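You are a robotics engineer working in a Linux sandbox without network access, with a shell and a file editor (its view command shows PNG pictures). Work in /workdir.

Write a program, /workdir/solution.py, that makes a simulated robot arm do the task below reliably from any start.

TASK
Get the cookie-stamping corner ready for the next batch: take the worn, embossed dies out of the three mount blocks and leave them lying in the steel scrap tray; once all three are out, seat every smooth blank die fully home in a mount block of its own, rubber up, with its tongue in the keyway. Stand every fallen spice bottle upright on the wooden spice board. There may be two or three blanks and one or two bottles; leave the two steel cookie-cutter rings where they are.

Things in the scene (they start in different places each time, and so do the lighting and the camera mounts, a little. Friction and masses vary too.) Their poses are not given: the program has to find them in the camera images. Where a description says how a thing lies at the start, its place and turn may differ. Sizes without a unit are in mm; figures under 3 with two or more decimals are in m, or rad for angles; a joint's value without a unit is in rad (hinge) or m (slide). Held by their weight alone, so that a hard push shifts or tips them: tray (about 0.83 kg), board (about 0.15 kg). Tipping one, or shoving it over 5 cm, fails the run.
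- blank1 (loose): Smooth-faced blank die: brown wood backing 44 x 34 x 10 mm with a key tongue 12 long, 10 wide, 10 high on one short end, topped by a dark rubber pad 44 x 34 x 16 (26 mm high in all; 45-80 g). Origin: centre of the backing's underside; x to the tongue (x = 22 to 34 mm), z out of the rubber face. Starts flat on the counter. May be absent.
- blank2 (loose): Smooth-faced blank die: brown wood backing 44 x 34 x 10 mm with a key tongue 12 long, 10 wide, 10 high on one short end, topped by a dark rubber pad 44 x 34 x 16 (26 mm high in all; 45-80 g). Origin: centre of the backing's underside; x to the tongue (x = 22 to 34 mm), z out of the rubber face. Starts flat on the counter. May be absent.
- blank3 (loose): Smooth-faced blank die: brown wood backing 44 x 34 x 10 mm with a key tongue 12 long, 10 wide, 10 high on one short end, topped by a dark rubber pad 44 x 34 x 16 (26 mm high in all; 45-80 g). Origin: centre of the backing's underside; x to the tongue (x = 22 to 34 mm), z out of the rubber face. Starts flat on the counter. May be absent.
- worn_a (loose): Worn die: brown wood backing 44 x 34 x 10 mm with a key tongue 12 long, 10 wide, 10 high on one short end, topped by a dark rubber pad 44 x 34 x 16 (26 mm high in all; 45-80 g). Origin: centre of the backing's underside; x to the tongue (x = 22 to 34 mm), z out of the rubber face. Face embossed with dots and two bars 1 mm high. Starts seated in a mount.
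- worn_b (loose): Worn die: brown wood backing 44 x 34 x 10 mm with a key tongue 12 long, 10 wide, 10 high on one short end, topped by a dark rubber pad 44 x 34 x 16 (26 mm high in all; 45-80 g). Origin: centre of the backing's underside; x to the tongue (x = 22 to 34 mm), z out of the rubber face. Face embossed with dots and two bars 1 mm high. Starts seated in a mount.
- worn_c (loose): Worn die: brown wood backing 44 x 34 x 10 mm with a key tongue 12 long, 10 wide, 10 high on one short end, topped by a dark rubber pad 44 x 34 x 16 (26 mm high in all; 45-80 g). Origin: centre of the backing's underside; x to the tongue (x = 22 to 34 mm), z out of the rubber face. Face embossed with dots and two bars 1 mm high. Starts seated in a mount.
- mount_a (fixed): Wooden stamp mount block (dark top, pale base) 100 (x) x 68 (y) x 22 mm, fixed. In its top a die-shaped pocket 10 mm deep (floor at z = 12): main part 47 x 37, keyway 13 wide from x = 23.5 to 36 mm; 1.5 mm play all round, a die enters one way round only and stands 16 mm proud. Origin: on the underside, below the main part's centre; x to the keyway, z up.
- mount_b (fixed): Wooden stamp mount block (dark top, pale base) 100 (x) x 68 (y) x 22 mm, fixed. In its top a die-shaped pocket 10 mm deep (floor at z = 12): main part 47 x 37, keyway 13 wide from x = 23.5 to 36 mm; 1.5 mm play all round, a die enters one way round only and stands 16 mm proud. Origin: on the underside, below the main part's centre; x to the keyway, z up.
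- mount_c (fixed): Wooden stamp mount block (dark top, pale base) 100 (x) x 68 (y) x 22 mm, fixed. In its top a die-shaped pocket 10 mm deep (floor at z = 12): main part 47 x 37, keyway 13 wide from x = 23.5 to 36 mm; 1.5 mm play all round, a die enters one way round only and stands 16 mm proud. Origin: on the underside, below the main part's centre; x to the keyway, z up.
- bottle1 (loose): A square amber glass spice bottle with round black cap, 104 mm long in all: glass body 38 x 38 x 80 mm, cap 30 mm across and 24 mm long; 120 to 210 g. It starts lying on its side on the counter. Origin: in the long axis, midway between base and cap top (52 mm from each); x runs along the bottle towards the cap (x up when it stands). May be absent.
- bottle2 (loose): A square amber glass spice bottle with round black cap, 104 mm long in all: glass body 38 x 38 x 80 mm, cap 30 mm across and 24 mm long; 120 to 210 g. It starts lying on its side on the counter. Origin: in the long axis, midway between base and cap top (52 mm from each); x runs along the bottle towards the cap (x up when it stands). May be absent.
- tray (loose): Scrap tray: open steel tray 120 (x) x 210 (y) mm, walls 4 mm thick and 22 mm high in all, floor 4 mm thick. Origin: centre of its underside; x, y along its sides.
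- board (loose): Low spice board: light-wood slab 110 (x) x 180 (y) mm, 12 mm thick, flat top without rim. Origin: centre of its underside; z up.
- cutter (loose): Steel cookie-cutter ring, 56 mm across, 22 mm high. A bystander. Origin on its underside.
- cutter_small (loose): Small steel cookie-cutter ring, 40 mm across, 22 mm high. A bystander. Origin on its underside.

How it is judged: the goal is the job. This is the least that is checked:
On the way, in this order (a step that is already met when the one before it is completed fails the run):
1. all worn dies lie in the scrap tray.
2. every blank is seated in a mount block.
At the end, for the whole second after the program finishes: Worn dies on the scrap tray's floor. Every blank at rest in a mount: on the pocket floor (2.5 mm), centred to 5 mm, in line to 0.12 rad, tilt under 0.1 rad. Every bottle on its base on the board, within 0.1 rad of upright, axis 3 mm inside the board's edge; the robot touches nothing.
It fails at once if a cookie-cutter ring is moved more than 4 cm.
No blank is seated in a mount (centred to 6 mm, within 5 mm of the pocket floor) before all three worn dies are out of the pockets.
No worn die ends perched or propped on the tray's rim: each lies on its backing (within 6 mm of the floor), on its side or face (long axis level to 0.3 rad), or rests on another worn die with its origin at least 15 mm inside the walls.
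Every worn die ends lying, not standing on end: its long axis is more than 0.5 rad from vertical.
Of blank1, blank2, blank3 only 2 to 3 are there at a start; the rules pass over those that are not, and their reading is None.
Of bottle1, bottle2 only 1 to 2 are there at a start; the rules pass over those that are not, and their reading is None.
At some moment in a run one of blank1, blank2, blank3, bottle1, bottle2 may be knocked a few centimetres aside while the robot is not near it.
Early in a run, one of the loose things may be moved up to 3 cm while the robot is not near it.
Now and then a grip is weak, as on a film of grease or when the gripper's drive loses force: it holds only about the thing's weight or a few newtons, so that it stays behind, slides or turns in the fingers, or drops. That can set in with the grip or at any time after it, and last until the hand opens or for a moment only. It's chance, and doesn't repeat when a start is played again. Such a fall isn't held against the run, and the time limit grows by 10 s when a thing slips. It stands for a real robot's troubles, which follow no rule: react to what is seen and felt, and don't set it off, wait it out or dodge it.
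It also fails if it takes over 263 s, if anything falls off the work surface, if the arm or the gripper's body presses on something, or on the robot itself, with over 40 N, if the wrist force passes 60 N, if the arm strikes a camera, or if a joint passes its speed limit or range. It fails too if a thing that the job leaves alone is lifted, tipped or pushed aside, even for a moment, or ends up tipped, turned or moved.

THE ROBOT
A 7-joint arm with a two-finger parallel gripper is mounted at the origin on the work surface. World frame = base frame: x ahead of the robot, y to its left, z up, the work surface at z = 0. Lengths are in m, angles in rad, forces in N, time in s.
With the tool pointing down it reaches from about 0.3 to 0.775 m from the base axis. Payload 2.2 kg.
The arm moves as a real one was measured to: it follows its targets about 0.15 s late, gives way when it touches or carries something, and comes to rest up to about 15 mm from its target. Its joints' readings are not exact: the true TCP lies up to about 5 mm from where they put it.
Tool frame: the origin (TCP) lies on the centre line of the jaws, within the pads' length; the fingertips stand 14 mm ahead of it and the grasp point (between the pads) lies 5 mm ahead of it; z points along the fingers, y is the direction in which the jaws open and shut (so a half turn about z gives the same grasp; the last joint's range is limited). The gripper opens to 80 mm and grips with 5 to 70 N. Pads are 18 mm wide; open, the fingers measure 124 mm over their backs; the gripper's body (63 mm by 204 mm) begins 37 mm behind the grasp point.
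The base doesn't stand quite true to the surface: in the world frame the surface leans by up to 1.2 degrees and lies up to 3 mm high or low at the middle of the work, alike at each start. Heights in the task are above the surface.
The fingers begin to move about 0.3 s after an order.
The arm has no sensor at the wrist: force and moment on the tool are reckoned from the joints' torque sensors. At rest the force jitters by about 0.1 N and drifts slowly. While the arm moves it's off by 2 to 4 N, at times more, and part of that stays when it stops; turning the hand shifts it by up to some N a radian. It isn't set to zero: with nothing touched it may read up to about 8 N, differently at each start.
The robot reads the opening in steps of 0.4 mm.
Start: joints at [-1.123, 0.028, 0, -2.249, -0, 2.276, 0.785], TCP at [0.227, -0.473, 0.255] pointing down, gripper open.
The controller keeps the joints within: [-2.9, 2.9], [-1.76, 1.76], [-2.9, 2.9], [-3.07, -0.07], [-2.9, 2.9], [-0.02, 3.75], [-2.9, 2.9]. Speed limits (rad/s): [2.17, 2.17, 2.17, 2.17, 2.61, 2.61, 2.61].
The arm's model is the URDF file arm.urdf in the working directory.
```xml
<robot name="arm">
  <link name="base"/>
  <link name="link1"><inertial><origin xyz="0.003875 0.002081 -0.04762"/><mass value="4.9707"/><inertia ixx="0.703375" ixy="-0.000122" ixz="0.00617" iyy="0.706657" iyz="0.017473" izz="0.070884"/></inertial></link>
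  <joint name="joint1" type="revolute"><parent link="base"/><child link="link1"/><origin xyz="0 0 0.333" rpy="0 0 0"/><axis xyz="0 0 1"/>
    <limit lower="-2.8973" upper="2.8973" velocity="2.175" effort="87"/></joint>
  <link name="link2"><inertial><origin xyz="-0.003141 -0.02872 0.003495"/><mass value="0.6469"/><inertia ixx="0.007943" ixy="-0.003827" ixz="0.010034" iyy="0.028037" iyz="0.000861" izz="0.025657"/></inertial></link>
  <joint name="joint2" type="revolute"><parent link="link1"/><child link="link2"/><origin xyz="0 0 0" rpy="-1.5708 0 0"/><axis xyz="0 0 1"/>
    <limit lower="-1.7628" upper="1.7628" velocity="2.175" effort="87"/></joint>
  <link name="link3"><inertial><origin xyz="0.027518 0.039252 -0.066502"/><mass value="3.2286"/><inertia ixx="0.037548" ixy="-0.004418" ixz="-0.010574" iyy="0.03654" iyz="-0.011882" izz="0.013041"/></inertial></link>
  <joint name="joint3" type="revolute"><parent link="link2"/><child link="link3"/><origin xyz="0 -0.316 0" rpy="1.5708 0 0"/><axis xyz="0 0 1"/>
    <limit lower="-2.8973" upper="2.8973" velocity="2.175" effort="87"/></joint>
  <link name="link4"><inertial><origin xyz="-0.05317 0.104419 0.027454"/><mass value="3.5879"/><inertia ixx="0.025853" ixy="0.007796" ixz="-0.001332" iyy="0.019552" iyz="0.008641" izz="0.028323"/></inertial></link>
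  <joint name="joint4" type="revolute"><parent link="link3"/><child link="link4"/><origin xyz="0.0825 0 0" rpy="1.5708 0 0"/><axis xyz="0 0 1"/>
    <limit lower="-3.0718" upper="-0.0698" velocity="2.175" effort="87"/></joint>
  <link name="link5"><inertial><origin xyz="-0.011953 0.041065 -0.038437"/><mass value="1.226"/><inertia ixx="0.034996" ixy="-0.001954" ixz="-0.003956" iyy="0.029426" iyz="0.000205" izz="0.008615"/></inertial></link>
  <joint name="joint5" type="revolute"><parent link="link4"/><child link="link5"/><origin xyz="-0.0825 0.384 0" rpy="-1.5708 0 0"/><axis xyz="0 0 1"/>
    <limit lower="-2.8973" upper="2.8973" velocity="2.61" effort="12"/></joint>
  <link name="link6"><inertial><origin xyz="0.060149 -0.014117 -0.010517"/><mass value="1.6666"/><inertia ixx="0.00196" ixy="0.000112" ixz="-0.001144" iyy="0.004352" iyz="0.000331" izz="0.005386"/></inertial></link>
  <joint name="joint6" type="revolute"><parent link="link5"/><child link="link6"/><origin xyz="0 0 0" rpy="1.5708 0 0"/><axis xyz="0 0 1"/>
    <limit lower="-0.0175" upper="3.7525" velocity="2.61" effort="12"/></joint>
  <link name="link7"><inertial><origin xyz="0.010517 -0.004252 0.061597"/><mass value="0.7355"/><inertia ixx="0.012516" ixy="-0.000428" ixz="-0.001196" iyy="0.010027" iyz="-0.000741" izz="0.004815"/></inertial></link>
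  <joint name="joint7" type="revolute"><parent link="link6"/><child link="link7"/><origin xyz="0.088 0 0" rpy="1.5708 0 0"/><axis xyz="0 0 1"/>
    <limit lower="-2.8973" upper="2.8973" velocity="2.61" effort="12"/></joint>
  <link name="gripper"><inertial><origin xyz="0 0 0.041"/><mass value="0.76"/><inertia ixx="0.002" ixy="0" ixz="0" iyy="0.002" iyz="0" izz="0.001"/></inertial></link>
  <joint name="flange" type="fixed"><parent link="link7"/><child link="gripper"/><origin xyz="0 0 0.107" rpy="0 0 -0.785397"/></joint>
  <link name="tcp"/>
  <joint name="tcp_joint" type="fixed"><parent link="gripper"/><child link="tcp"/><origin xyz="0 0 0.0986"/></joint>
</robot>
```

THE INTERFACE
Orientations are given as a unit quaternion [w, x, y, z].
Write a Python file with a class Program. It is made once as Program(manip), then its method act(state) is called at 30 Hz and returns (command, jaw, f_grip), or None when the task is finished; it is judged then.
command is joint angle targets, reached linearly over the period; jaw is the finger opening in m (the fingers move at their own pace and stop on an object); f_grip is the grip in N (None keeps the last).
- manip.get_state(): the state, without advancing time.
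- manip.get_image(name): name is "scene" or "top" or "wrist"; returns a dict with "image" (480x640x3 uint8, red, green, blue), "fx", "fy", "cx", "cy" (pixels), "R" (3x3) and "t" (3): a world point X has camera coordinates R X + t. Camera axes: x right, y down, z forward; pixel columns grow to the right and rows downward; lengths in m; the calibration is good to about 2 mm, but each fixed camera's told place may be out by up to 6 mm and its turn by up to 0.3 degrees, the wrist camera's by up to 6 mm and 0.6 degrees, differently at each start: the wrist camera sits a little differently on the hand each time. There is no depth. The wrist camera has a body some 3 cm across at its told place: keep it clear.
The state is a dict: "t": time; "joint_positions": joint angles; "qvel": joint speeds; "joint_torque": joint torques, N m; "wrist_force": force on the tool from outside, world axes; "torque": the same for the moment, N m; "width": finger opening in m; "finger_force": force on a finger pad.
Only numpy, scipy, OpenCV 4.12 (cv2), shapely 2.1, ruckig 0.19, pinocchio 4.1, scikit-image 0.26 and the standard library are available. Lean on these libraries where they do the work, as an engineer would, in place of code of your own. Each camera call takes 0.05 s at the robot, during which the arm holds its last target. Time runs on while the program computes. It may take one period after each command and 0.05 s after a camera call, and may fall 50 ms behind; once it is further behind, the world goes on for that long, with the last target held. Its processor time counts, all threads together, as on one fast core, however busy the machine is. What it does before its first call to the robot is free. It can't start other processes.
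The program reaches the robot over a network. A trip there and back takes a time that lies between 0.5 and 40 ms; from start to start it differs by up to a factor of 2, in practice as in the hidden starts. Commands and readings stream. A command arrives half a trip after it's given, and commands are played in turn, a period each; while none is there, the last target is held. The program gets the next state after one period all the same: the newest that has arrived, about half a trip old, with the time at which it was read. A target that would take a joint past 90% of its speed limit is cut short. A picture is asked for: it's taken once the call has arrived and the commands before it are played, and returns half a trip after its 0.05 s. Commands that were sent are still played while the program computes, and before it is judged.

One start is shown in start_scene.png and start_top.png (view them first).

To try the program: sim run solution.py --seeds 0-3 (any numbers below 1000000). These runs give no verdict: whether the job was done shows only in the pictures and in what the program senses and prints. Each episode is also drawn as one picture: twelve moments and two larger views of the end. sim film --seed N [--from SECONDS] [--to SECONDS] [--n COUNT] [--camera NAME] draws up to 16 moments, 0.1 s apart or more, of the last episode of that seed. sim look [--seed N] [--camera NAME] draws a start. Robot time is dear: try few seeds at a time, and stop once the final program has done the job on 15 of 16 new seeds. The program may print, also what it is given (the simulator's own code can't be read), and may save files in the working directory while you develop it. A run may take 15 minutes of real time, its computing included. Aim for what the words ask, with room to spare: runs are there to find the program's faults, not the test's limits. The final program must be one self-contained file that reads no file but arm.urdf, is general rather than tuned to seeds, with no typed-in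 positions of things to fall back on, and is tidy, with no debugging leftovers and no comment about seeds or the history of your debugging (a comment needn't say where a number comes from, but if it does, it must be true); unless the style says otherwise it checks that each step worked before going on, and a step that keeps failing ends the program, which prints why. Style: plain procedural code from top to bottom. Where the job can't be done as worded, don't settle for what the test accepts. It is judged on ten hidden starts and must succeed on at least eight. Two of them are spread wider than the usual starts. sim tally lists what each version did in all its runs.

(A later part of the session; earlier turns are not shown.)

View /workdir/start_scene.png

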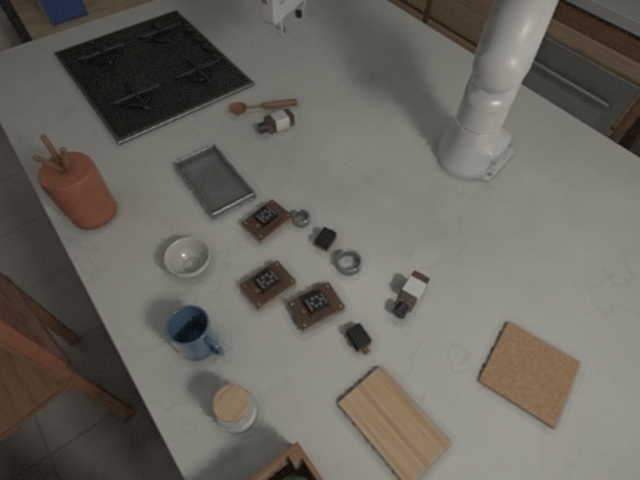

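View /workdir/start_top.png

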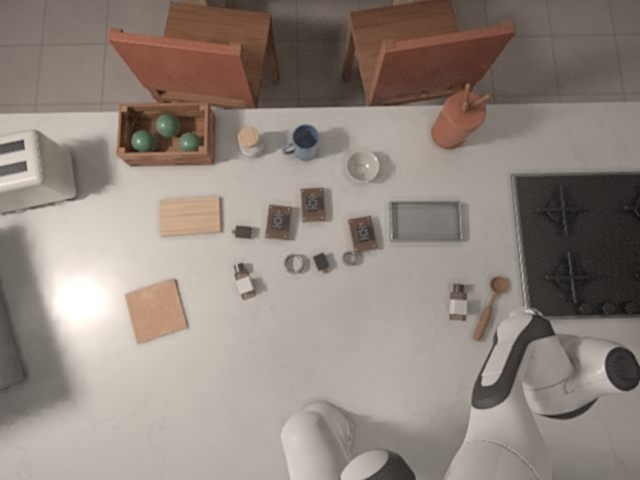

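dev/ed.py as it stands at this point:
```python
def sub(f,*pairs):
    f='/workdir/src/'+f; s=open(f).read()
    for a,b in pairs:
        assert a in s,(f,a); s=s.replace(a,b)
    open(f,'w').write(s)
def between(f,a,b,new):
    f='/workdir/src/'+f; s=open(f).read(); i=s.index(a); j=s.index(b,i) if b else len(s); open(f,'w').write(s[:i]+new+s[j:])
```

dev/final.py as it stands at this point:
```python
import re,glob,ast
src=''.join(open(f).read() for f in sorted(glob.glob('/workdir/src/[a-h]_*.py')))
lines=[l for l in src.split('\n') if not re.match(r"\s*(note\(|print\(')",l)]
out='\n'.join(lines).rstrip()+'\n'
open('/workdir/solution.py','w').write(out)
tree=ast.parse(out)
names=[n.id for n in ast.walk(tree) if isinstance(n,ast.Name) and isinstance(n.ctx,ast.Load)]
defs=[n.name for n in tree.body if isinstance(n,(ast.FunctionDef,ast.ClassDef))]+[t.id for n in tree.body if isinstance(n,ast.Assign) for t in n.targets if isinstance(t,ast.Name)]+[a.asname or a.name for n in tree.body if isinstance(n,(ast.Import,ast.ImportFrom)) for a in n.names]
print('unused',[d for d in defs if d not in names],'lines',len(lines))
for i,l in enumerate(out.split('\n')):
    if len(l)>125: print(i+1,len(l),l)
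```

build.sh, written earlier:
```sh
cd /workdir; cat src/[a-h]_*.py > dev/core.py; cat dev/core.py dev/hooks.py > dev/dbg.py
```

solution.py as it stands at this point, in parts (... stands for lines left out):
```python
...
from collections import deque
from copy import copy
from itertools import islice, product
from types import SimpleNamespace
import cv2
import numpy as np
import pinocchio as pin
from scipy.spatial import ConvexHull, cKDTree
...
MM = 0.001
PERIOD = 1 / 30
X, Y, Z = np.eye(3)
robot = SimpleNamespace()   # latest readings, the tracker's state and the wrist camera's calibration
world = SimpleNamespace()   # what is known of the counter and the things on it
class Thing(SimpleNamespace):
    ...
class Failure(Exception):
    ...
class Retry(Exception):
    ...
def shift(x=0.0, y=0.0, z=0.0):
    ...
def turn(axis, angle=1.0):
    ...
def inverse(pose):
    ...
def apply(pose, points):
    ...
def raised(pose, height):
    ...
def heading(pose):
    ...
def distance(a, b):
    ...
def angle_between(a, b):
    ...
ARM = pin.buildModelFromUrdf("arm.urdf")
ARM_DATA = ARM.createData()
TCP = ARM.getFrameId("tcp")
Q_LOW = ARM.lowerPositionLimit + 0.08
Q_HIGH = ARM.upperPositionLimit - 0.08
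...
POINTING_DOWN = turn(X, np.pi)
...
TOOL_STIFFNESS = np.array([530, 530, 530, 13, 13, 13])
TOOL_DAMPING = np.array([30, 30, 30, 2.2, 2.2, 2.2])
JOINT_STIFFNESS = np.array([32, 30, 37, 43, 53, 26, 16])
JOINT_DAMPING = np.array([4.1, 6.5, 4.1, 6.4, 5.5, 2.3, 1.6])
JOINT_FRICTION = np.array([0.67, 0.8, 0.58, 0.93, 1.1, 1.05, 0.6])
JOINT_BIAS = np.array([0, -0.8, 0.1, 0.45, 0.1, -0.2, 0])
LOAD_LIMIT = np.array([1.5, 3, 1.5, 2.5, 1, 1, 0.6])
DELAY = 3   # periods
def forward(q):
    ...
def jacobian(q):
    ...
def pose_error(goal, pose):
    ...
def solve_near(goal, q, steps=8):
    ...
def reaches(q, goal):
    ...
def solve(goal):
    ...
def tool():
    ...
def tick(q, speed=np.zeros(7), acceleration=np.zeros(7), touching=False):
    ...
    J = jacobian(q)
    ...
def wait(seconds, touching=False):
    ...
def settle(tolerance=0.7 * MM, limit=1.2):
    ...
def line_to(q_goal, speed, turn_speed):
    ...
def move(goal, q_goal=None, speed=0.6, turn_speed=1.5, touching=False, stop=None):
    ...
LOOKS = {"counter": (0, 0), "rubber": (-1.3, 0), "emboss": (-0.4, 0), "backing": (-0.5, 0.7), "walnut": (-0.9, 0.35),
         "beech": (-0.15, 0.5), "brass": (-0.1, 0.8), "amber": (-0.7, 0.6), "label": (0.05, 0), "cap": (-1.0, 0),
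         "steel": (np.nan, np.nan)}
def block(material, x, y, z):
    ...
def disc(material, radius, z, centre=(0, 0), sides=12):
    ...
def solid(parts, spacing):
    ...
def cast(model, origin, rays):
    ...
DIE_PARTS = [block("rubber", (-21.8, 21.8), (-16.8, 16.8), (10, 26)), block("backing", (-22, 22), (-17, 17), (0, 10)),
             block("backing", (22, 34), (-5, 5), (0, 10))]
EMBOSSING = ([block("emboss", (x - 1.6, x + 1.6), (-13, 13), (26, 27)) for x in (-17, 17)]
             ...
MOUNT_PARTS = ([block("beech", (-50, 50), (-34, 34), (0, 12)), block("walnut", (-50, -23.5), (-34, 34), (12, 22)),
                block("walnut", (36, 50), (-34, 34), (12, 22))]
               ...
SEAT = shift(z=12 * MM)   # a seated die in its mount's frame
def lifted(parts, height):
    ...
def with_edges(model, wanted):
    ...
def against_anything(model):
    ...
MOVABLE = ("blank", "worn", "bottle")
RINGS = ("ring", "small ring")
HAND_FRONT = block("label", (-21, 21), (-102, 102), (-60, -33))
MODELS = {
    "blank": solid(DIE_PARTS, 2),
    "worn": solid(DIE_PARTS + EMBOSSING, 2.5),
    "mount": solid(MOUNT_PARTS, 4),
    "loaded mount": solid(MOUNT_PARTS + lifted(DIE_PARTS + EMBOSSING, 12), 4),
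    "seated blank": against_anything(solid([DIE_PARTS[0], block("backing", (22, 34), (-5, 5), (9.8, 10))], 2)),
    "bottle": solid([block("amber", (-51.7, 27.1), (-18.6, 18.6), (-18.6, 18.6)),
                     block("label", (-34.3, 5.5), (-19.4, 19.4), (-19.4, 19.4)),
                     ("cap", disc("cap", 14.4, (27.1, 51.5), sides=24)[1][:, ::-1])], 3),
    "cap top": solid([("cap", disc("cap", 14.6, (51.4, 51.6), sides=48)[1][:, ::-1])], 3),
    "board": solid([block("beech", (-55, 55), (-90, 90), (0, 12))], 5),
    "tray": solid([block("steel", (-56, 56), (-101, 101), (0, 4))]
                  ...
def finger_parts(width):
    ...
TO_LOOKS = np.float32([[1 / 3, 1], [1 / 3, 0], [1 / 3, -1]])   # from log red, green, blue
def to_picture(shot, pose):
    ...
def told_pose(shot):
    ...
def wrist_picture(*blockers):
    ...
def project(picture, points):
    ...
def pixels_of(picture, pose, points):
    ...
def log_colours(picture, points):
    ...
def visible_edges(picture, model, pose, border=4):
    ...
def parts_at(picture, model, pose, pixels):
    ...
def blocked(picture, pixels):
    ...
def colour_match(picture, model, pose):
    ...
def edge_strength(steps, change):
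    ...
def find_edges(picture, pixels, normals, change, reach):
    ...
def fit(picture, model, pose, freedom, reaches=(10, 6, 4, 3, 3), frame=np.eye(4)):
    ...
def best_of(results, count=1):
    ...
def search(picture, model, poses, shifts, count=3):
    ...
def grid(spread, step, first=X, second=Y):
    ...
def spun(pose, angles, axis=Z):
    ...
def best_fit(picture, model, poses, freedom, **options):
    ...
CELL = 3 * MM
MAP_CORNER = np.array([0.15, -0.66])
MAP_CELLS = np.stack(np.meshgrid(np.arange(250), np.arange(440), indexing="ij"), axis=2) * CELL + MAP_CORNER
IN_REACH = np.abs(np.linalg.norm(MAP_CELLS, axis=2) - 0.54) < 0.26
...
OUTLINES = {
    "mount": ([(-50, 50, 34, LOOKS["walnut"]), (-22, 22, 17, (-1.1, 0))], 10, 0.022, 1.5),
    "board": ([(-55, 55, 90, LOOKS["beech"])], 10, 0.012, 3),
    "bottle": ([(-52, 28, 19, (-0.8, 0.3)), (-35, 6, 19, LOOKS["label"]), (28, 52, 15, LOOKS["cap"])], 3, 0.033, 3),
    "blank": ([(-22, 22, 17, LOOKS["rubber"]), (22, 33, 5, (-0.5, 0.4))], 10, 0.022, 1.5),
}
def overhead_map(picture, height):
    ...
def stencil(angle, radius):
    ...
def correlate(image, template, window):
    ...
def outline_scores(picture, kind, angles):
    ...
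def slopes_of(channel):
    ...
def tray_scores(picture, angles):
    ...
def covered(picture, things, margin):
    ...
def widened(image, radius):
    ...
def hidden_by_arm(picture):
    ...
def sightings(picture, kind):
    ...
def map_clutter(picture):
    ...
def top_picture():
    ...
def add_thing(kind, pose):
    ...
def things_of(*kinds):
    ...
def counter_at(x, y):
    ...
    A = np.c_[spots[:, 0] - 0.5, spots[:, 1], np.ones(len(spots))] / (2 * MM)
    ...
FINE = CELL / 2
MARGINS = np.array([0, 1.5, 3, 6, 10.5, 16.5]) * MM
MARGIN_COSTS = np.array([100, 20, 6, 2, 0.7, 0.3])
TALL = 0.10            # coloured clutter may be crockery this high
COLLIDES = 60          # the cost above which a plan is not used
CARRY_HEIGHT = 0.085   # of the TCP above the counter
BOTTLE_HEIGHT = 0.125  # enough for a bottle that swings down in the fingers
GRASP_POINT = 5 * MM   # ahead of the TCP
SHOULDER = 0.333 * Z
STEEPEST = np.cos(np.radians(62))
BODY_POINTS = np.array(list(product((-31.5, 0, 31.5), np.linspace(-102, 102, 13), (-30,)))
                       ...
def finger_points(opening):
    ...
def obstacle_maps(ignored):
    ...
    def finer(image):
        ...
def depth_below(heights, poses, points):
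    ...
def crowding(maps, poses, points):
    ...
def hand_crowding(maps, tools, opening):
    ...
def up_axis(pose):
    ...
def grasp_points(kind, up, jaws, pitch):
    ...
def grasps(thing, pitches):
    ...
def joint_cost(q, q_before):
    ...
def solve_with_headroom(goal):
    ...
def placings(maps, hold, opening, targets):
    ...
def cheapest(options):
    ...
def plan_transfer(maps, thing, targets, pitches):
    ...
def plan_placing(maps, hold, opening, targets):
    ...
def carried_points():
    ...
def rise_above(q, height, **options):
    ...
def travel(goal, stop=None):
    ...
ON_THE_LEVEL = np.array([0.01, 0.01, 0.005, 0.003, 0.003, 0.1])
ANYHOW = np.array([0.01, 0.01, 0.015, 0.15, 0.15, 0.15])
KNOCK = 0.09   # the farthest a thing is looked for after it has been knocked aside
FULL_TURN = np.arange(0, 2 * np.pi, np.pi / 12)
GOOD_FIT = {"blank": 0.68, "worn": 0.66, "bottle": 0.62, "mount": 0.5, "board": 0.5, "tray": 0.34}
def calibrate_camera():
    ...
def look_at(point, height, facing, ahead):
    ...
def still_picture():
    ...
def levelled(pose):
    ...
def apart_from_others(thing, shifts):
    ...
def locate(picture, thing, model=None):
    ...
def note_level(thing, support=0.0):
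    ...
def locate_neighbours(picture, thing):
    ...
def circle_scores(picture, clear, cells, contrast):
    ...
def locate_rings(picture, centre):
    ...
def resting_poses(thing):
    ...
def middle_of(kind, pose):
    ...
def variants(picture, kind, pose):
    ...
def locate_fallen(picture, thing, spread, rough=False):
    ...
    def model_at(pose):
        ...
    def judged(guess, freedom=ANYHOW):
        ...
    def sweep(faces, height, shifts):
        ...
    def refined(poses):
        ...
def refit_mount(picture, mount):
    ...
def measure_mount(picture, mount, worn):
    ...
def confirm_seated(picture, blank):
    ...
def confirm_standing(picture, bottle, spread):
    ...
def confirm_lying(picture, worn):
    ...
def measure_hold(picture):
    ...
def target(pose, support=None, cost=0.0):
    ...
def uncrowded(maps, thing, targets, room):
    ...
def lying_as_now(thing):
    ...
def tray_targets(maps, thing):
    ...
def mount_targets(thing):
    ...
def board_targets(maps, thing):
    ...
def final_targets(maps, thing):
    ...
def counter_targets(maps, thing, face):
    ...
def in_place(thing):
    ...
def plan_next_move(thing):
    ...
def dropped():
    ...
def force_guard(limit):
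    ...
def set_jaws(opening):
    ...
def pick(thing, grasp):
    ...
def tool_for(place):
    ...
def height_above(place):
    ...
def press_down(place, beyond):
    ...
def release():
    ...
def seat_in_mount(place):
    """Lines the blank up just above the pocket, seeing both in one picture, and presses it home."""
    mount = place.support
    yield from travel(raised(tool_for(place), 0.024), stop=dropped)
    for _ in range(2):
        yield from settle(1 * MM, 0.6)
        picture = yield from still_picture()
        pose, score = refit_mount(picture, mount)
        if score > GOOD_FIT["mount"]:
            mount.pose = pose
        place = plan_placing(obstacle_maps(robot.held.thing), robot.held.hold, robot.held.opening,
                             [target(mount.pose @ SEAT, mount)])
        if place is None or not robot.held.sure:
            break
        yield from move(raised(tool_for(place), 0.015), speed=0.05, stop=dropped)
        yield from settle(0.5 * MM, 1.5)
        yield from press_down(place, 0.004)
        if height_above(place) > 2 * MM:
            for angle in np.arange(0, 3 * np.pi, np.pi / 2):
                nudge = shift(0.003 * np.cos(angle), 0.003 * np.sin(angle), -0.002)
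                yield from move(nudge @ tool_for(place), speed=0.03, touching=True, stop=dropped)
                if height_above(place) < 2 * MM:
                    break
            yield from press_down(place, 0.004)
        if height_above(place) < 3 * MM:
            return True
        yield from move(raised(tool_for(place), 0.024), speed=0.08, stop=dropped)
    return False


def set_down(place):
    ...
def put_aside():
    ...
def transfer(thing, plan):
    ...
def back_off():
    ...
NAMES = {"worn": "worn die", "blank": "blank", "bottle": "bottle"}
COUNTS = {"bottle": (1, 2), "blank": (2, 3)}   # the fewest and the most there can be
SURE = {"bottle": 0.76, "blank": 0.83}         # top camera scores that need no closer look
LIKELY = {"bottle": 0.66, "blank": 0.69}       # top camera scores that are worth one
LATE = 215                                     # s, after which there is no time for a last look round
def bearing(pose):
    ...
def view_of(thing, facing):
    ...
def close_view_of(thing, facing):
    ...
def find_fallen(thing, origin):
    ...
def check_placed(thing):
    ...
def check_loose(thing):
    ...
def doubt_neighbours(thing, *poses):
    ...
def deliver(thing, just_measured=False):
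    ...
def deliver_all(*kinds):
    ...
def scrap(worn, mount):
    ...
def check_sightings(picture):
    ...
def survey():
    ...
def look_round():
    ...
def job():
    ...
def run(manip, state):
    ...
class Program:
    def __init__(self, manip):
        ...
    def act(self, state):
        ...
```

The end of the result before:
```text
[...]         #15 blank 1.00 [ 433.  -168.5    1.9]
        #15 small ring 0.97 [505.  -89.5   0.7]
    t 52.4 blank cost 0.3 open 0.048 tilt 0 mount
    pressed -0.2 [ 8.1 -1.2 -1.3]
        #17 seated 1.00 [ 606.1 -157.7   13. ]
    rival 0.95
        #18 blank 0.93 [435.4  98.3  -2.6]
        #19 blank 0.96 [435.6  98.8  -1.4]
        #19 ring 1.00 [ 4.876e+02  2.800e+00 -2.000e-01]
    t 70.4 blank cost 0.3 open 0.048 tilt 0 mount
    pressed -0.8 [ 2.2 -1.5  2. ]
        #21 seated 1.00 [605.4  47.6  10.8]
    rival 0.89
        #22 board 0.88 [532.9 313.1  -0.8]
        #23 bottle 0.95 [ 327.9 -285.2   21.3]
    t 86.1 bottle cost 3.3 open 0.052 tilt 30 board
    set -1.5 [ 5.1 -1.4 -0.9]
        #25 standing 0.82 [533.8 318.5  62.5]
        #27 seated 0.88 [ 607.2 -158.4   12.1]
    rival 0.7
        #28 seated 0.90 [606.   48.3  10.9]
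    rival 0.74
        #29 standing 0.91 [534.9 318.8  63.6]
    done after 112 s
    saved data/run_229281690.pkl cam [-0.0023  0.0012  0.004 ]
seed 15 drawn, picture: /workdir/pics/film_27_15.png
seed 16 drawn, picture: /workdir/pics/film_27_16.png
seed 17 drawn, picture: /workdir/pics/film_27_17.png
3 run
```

```bash
cd /workdir/dev; python - <<'EOF'
from ed import *
sub('h_task.py',("if height_above(place) < 3 * MM:","if height_above(place) < 4 * MM:"))
EOF
cd ..; sh dev/build.sh; python dev/final.py; sim run solution.py --seeds 100-103
```

```text
unused ['Program'] lines 1672
seed 100: ran (157.68 s, 13.18 s of it while the program computed)
  peaks (forces smoothed over 0.04 s; joint_speed as a share of its limit): {'wrist_N': 7.72, 'joint_speed': 0.7}
  printed:
    done after 156 s
seed 101: ran (121.36 s, 14.23 s of it while the program computed)
  peaks (forces smoothed over 0.04 s; joint_speed as a share of its limit): {'wrist_N': 6.39, 'joint_speed': 0.74}
  printed:
    25 s: trouble with a worn die: it slipped out of the fingers
    done after 120 s
seed 102: ran (138.21 s, 12.2 s of it while the program computed)
  peaks (forces smoothed over 0.04 s; joint_speed as a share of its limit): {'wrist_N': 6.7, 'joint_speed': 0.75}
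  printed:
    55 s: trouble with a blank: it slipped out of the fingers
    done after 137 s
seed 103: ran (159.27 s, 13.16 s of it while the program computed)
  peaks (forces smoothed over 0.04 s; joint_speed as a share of its limit): {'wrist_N': 7.89, 'joint_speed': 0.7}
  printed:
    done after 158 s
seed 100 drawn, picture: /workdir/pics/film_31_100.png
seed 101 drawn, picture: /workdir/pics/film_31_101.png
seed 102 drawn, picture: /workdir/pics/film_31_102.png
seed 103 drawn, picture: /workdir/pics/film_31_103.png
4 run
```

```bash
cd /workdir; cat > dev/ends.py <<'EOF'
import sys,glob,os,cv2,numpy as np
out=[]
for s in sys.argv[1:]:
    f=max(glob.glob(f'pics/film_*_{s}.png'),key=os.path.getmtime); im=cv2.imread(f)
    w=im[675:,:600]; t=cv2.resize(im[675+70:675+295,600+60:600+510],(900,450),interpolation=cv2.INTER_CUBIC); s_=cv2.resize(im[450+40:675,900+20:1200-33],(600,450),interpolation=cv2.INTER_CUBIC)
    r=np.hstack([w,t,s_]); cv2.putText(r,s,(610,30),0,1,(0,0,255),2); out.append(r)
cv2.imwrite('m1.png',np.vstack(out))
EOF
python dev/ends.py 100 101 102 103; sim tally | tail -2
```

View /workdir/m1.png

```text
version 13, dev/dbg.py: 3 runs, on seeds 15-17; peak wrist force 8 N, highest fall 1 mm, largest shift of a thing to be left alone 0 mm
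version 14, solution.py as it stands: 4 runs, on seeds 100-103; peak wrist force 8 N, highest fall 0 mm, largest shift of a thing to be left alone 0 mm
```

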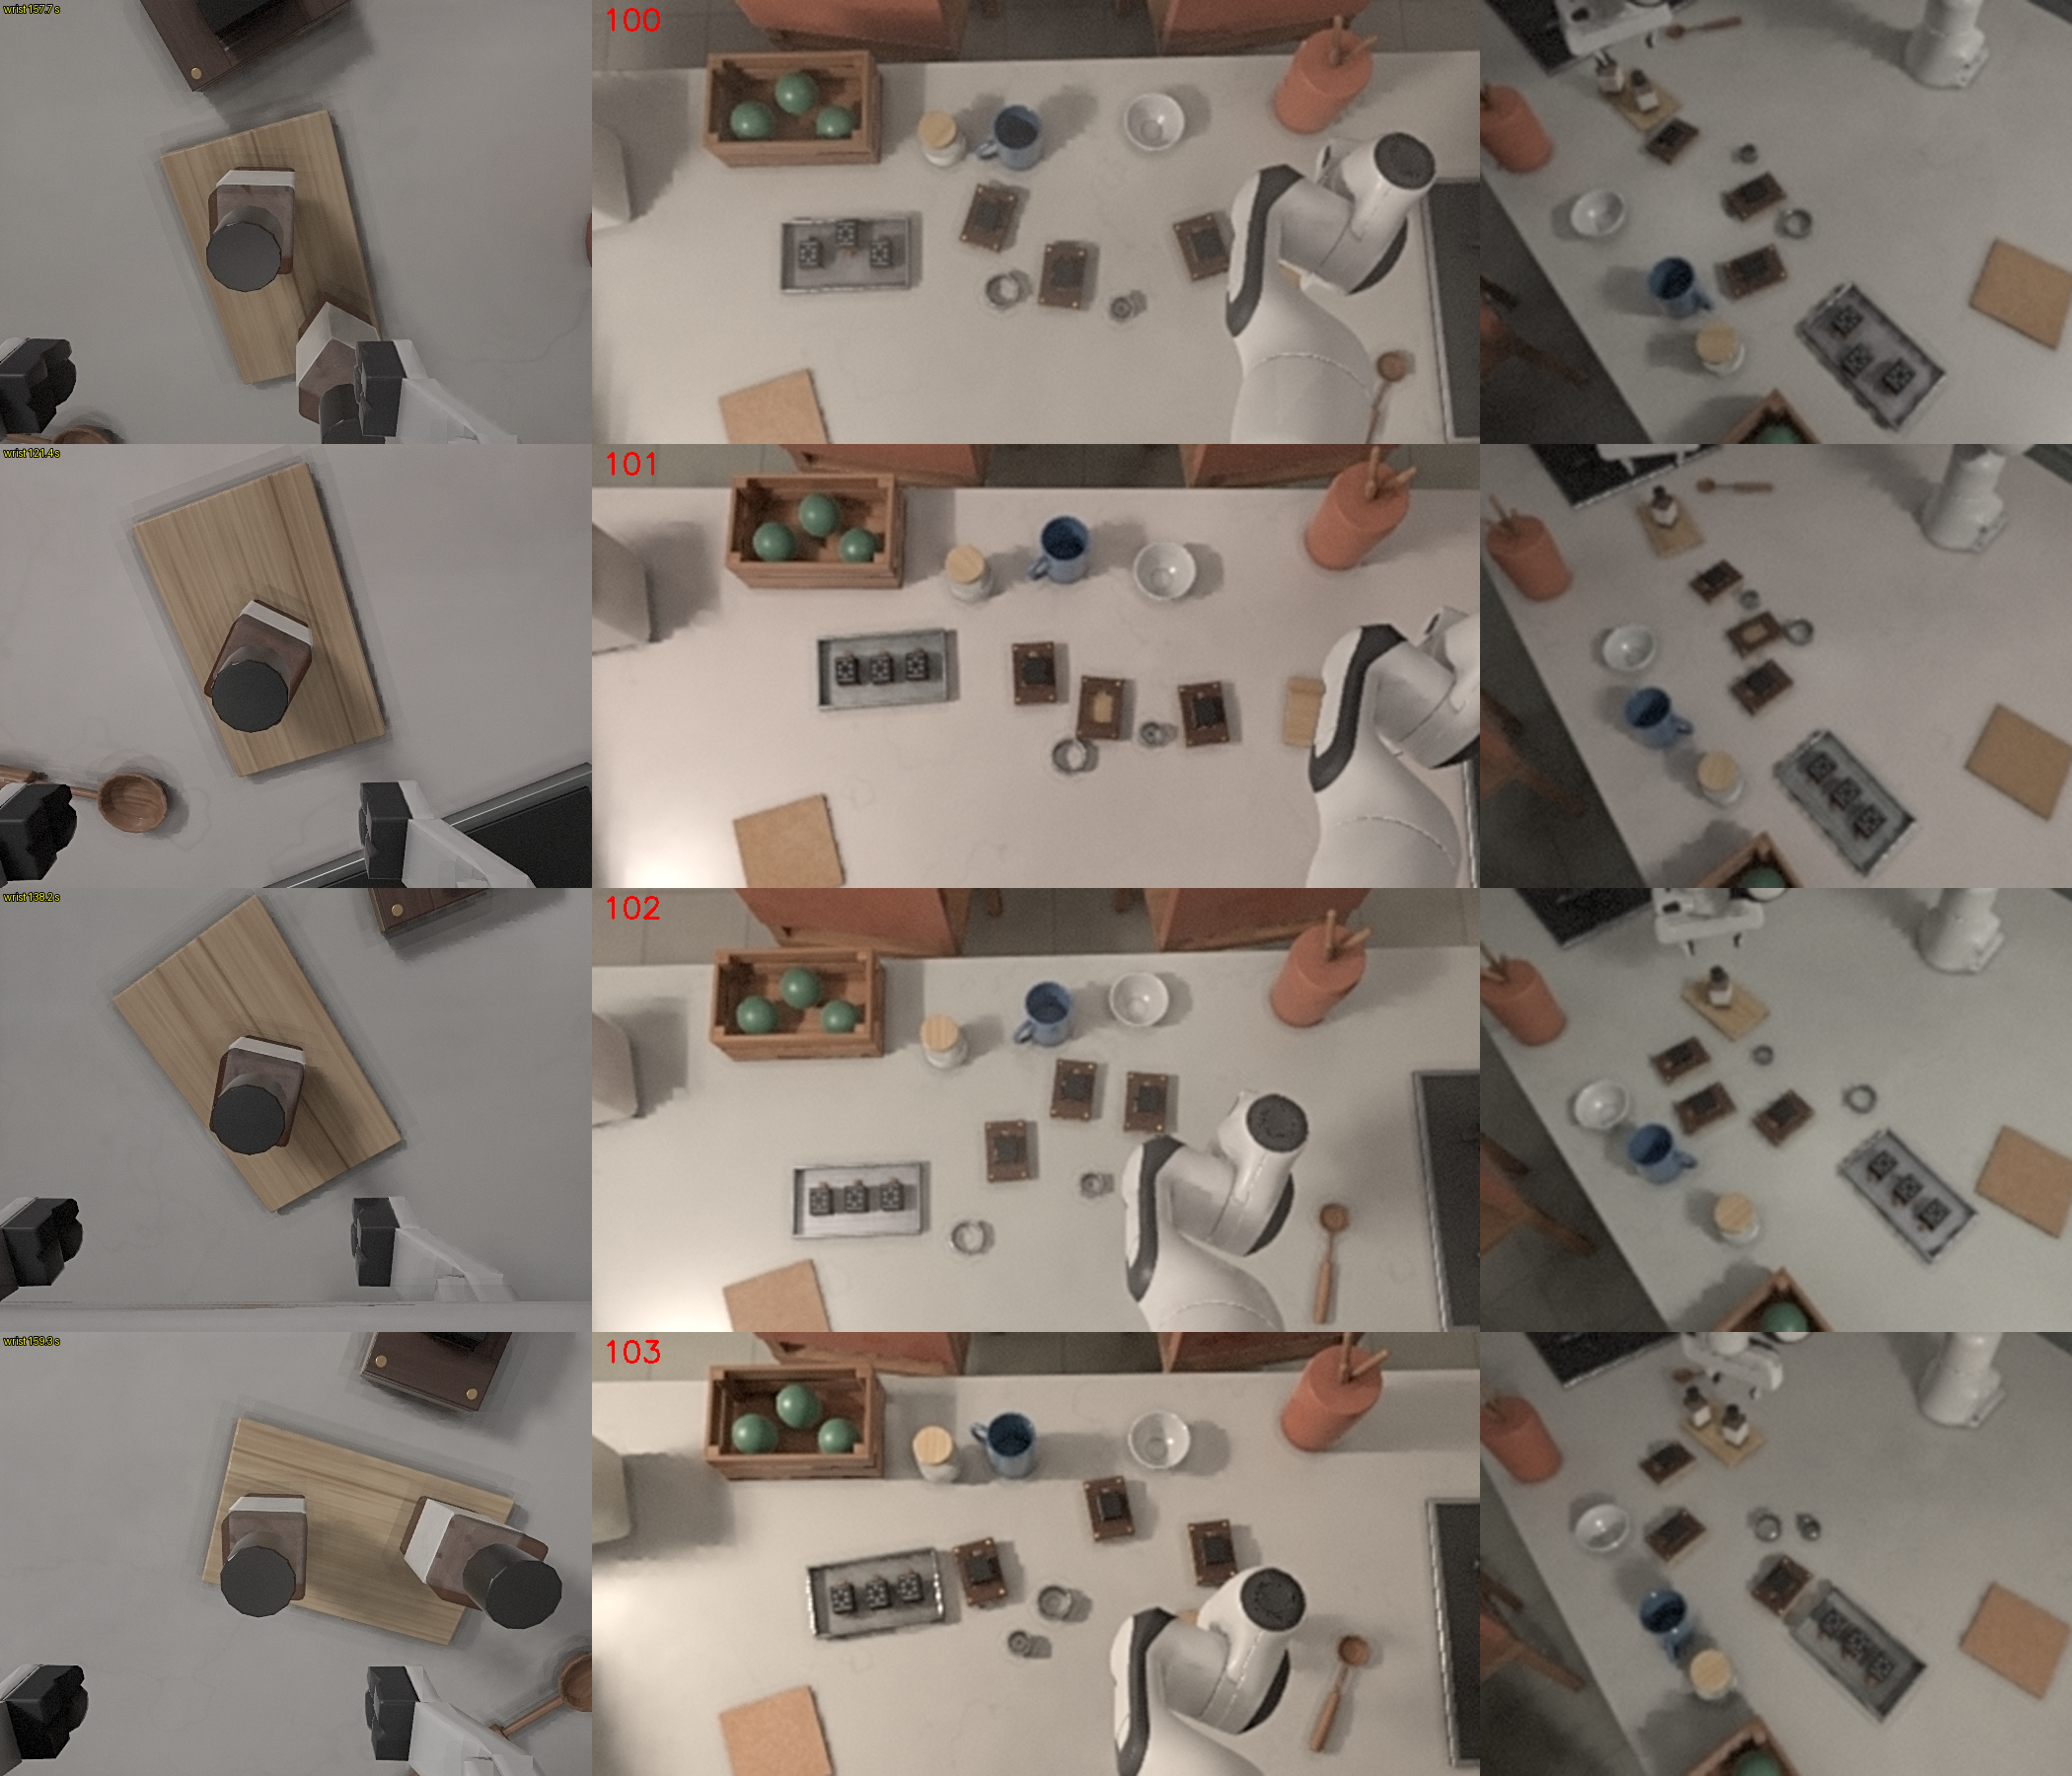

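```bash
cd /workdir; sim tally | tail -1; sim run solution.py --seeds 104-107; python dev/ends.py 104 105 106 107; sim tally | tail -1
```

View /workdir/m1.png

```text
version 14, solution.py as it stands: 4 runs, on seeds 100-103; peak wrist force 8 N, highest fall 0 mm, largest shift of a thing to be left alone 0 mm
seed 104: ran (118.87 s, 13.67 s of it while the program computed)
  peaks (forces smoothed over 0.04 s; joint_speed as a share of its limit): {'wrist_N': 12.11, 'joint_speed': 0.67}
  printed:
    done after 118 s
seed 105: ran (133.15 s, 11.62 s of it while the program computed)
  peaks (forces smoothed over 0.04 s; joint_speed as a share of its limit): {'wrist_N': 7.26, 'joint_speed': 0.71}
  printed:
    done after 132 s
seed 106: ran (111.52 s, 12.89 s of it while the program computed)
  peaks (forces smoothed over 0.04 s; joint_speed as a share of its limit): {'wrist_N': 6.08, 'joint_speed': 0.73}
  printed:
    done after 110 s
seed 107: ran (126.15 s, 12.07 s of it while the program computed)
  peaks (forces smoothed over 0.04 s; joint_speed as a share of its limit): {'wrist_N': 6.66, 'joint_speed': 0.73}
  printed:
    done after 125 s
seed 104 drawn, picture: /workdir/pics/film_35_104.png
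seed 105 drawn, picture: /workdir/pics/film_35_105.png
seed 106 drawn, picture: /workdir/pics/film_35_106.png
seed 107 drawn, picture: /workdir/pics/film_35_107.png
4 run
version 14, solution.py as it stands: 8 runs, on seeds 100-107; peak wrist force 12 N, highest fall 0 mm, largest shift of a thing to be left alone 0 mm
```

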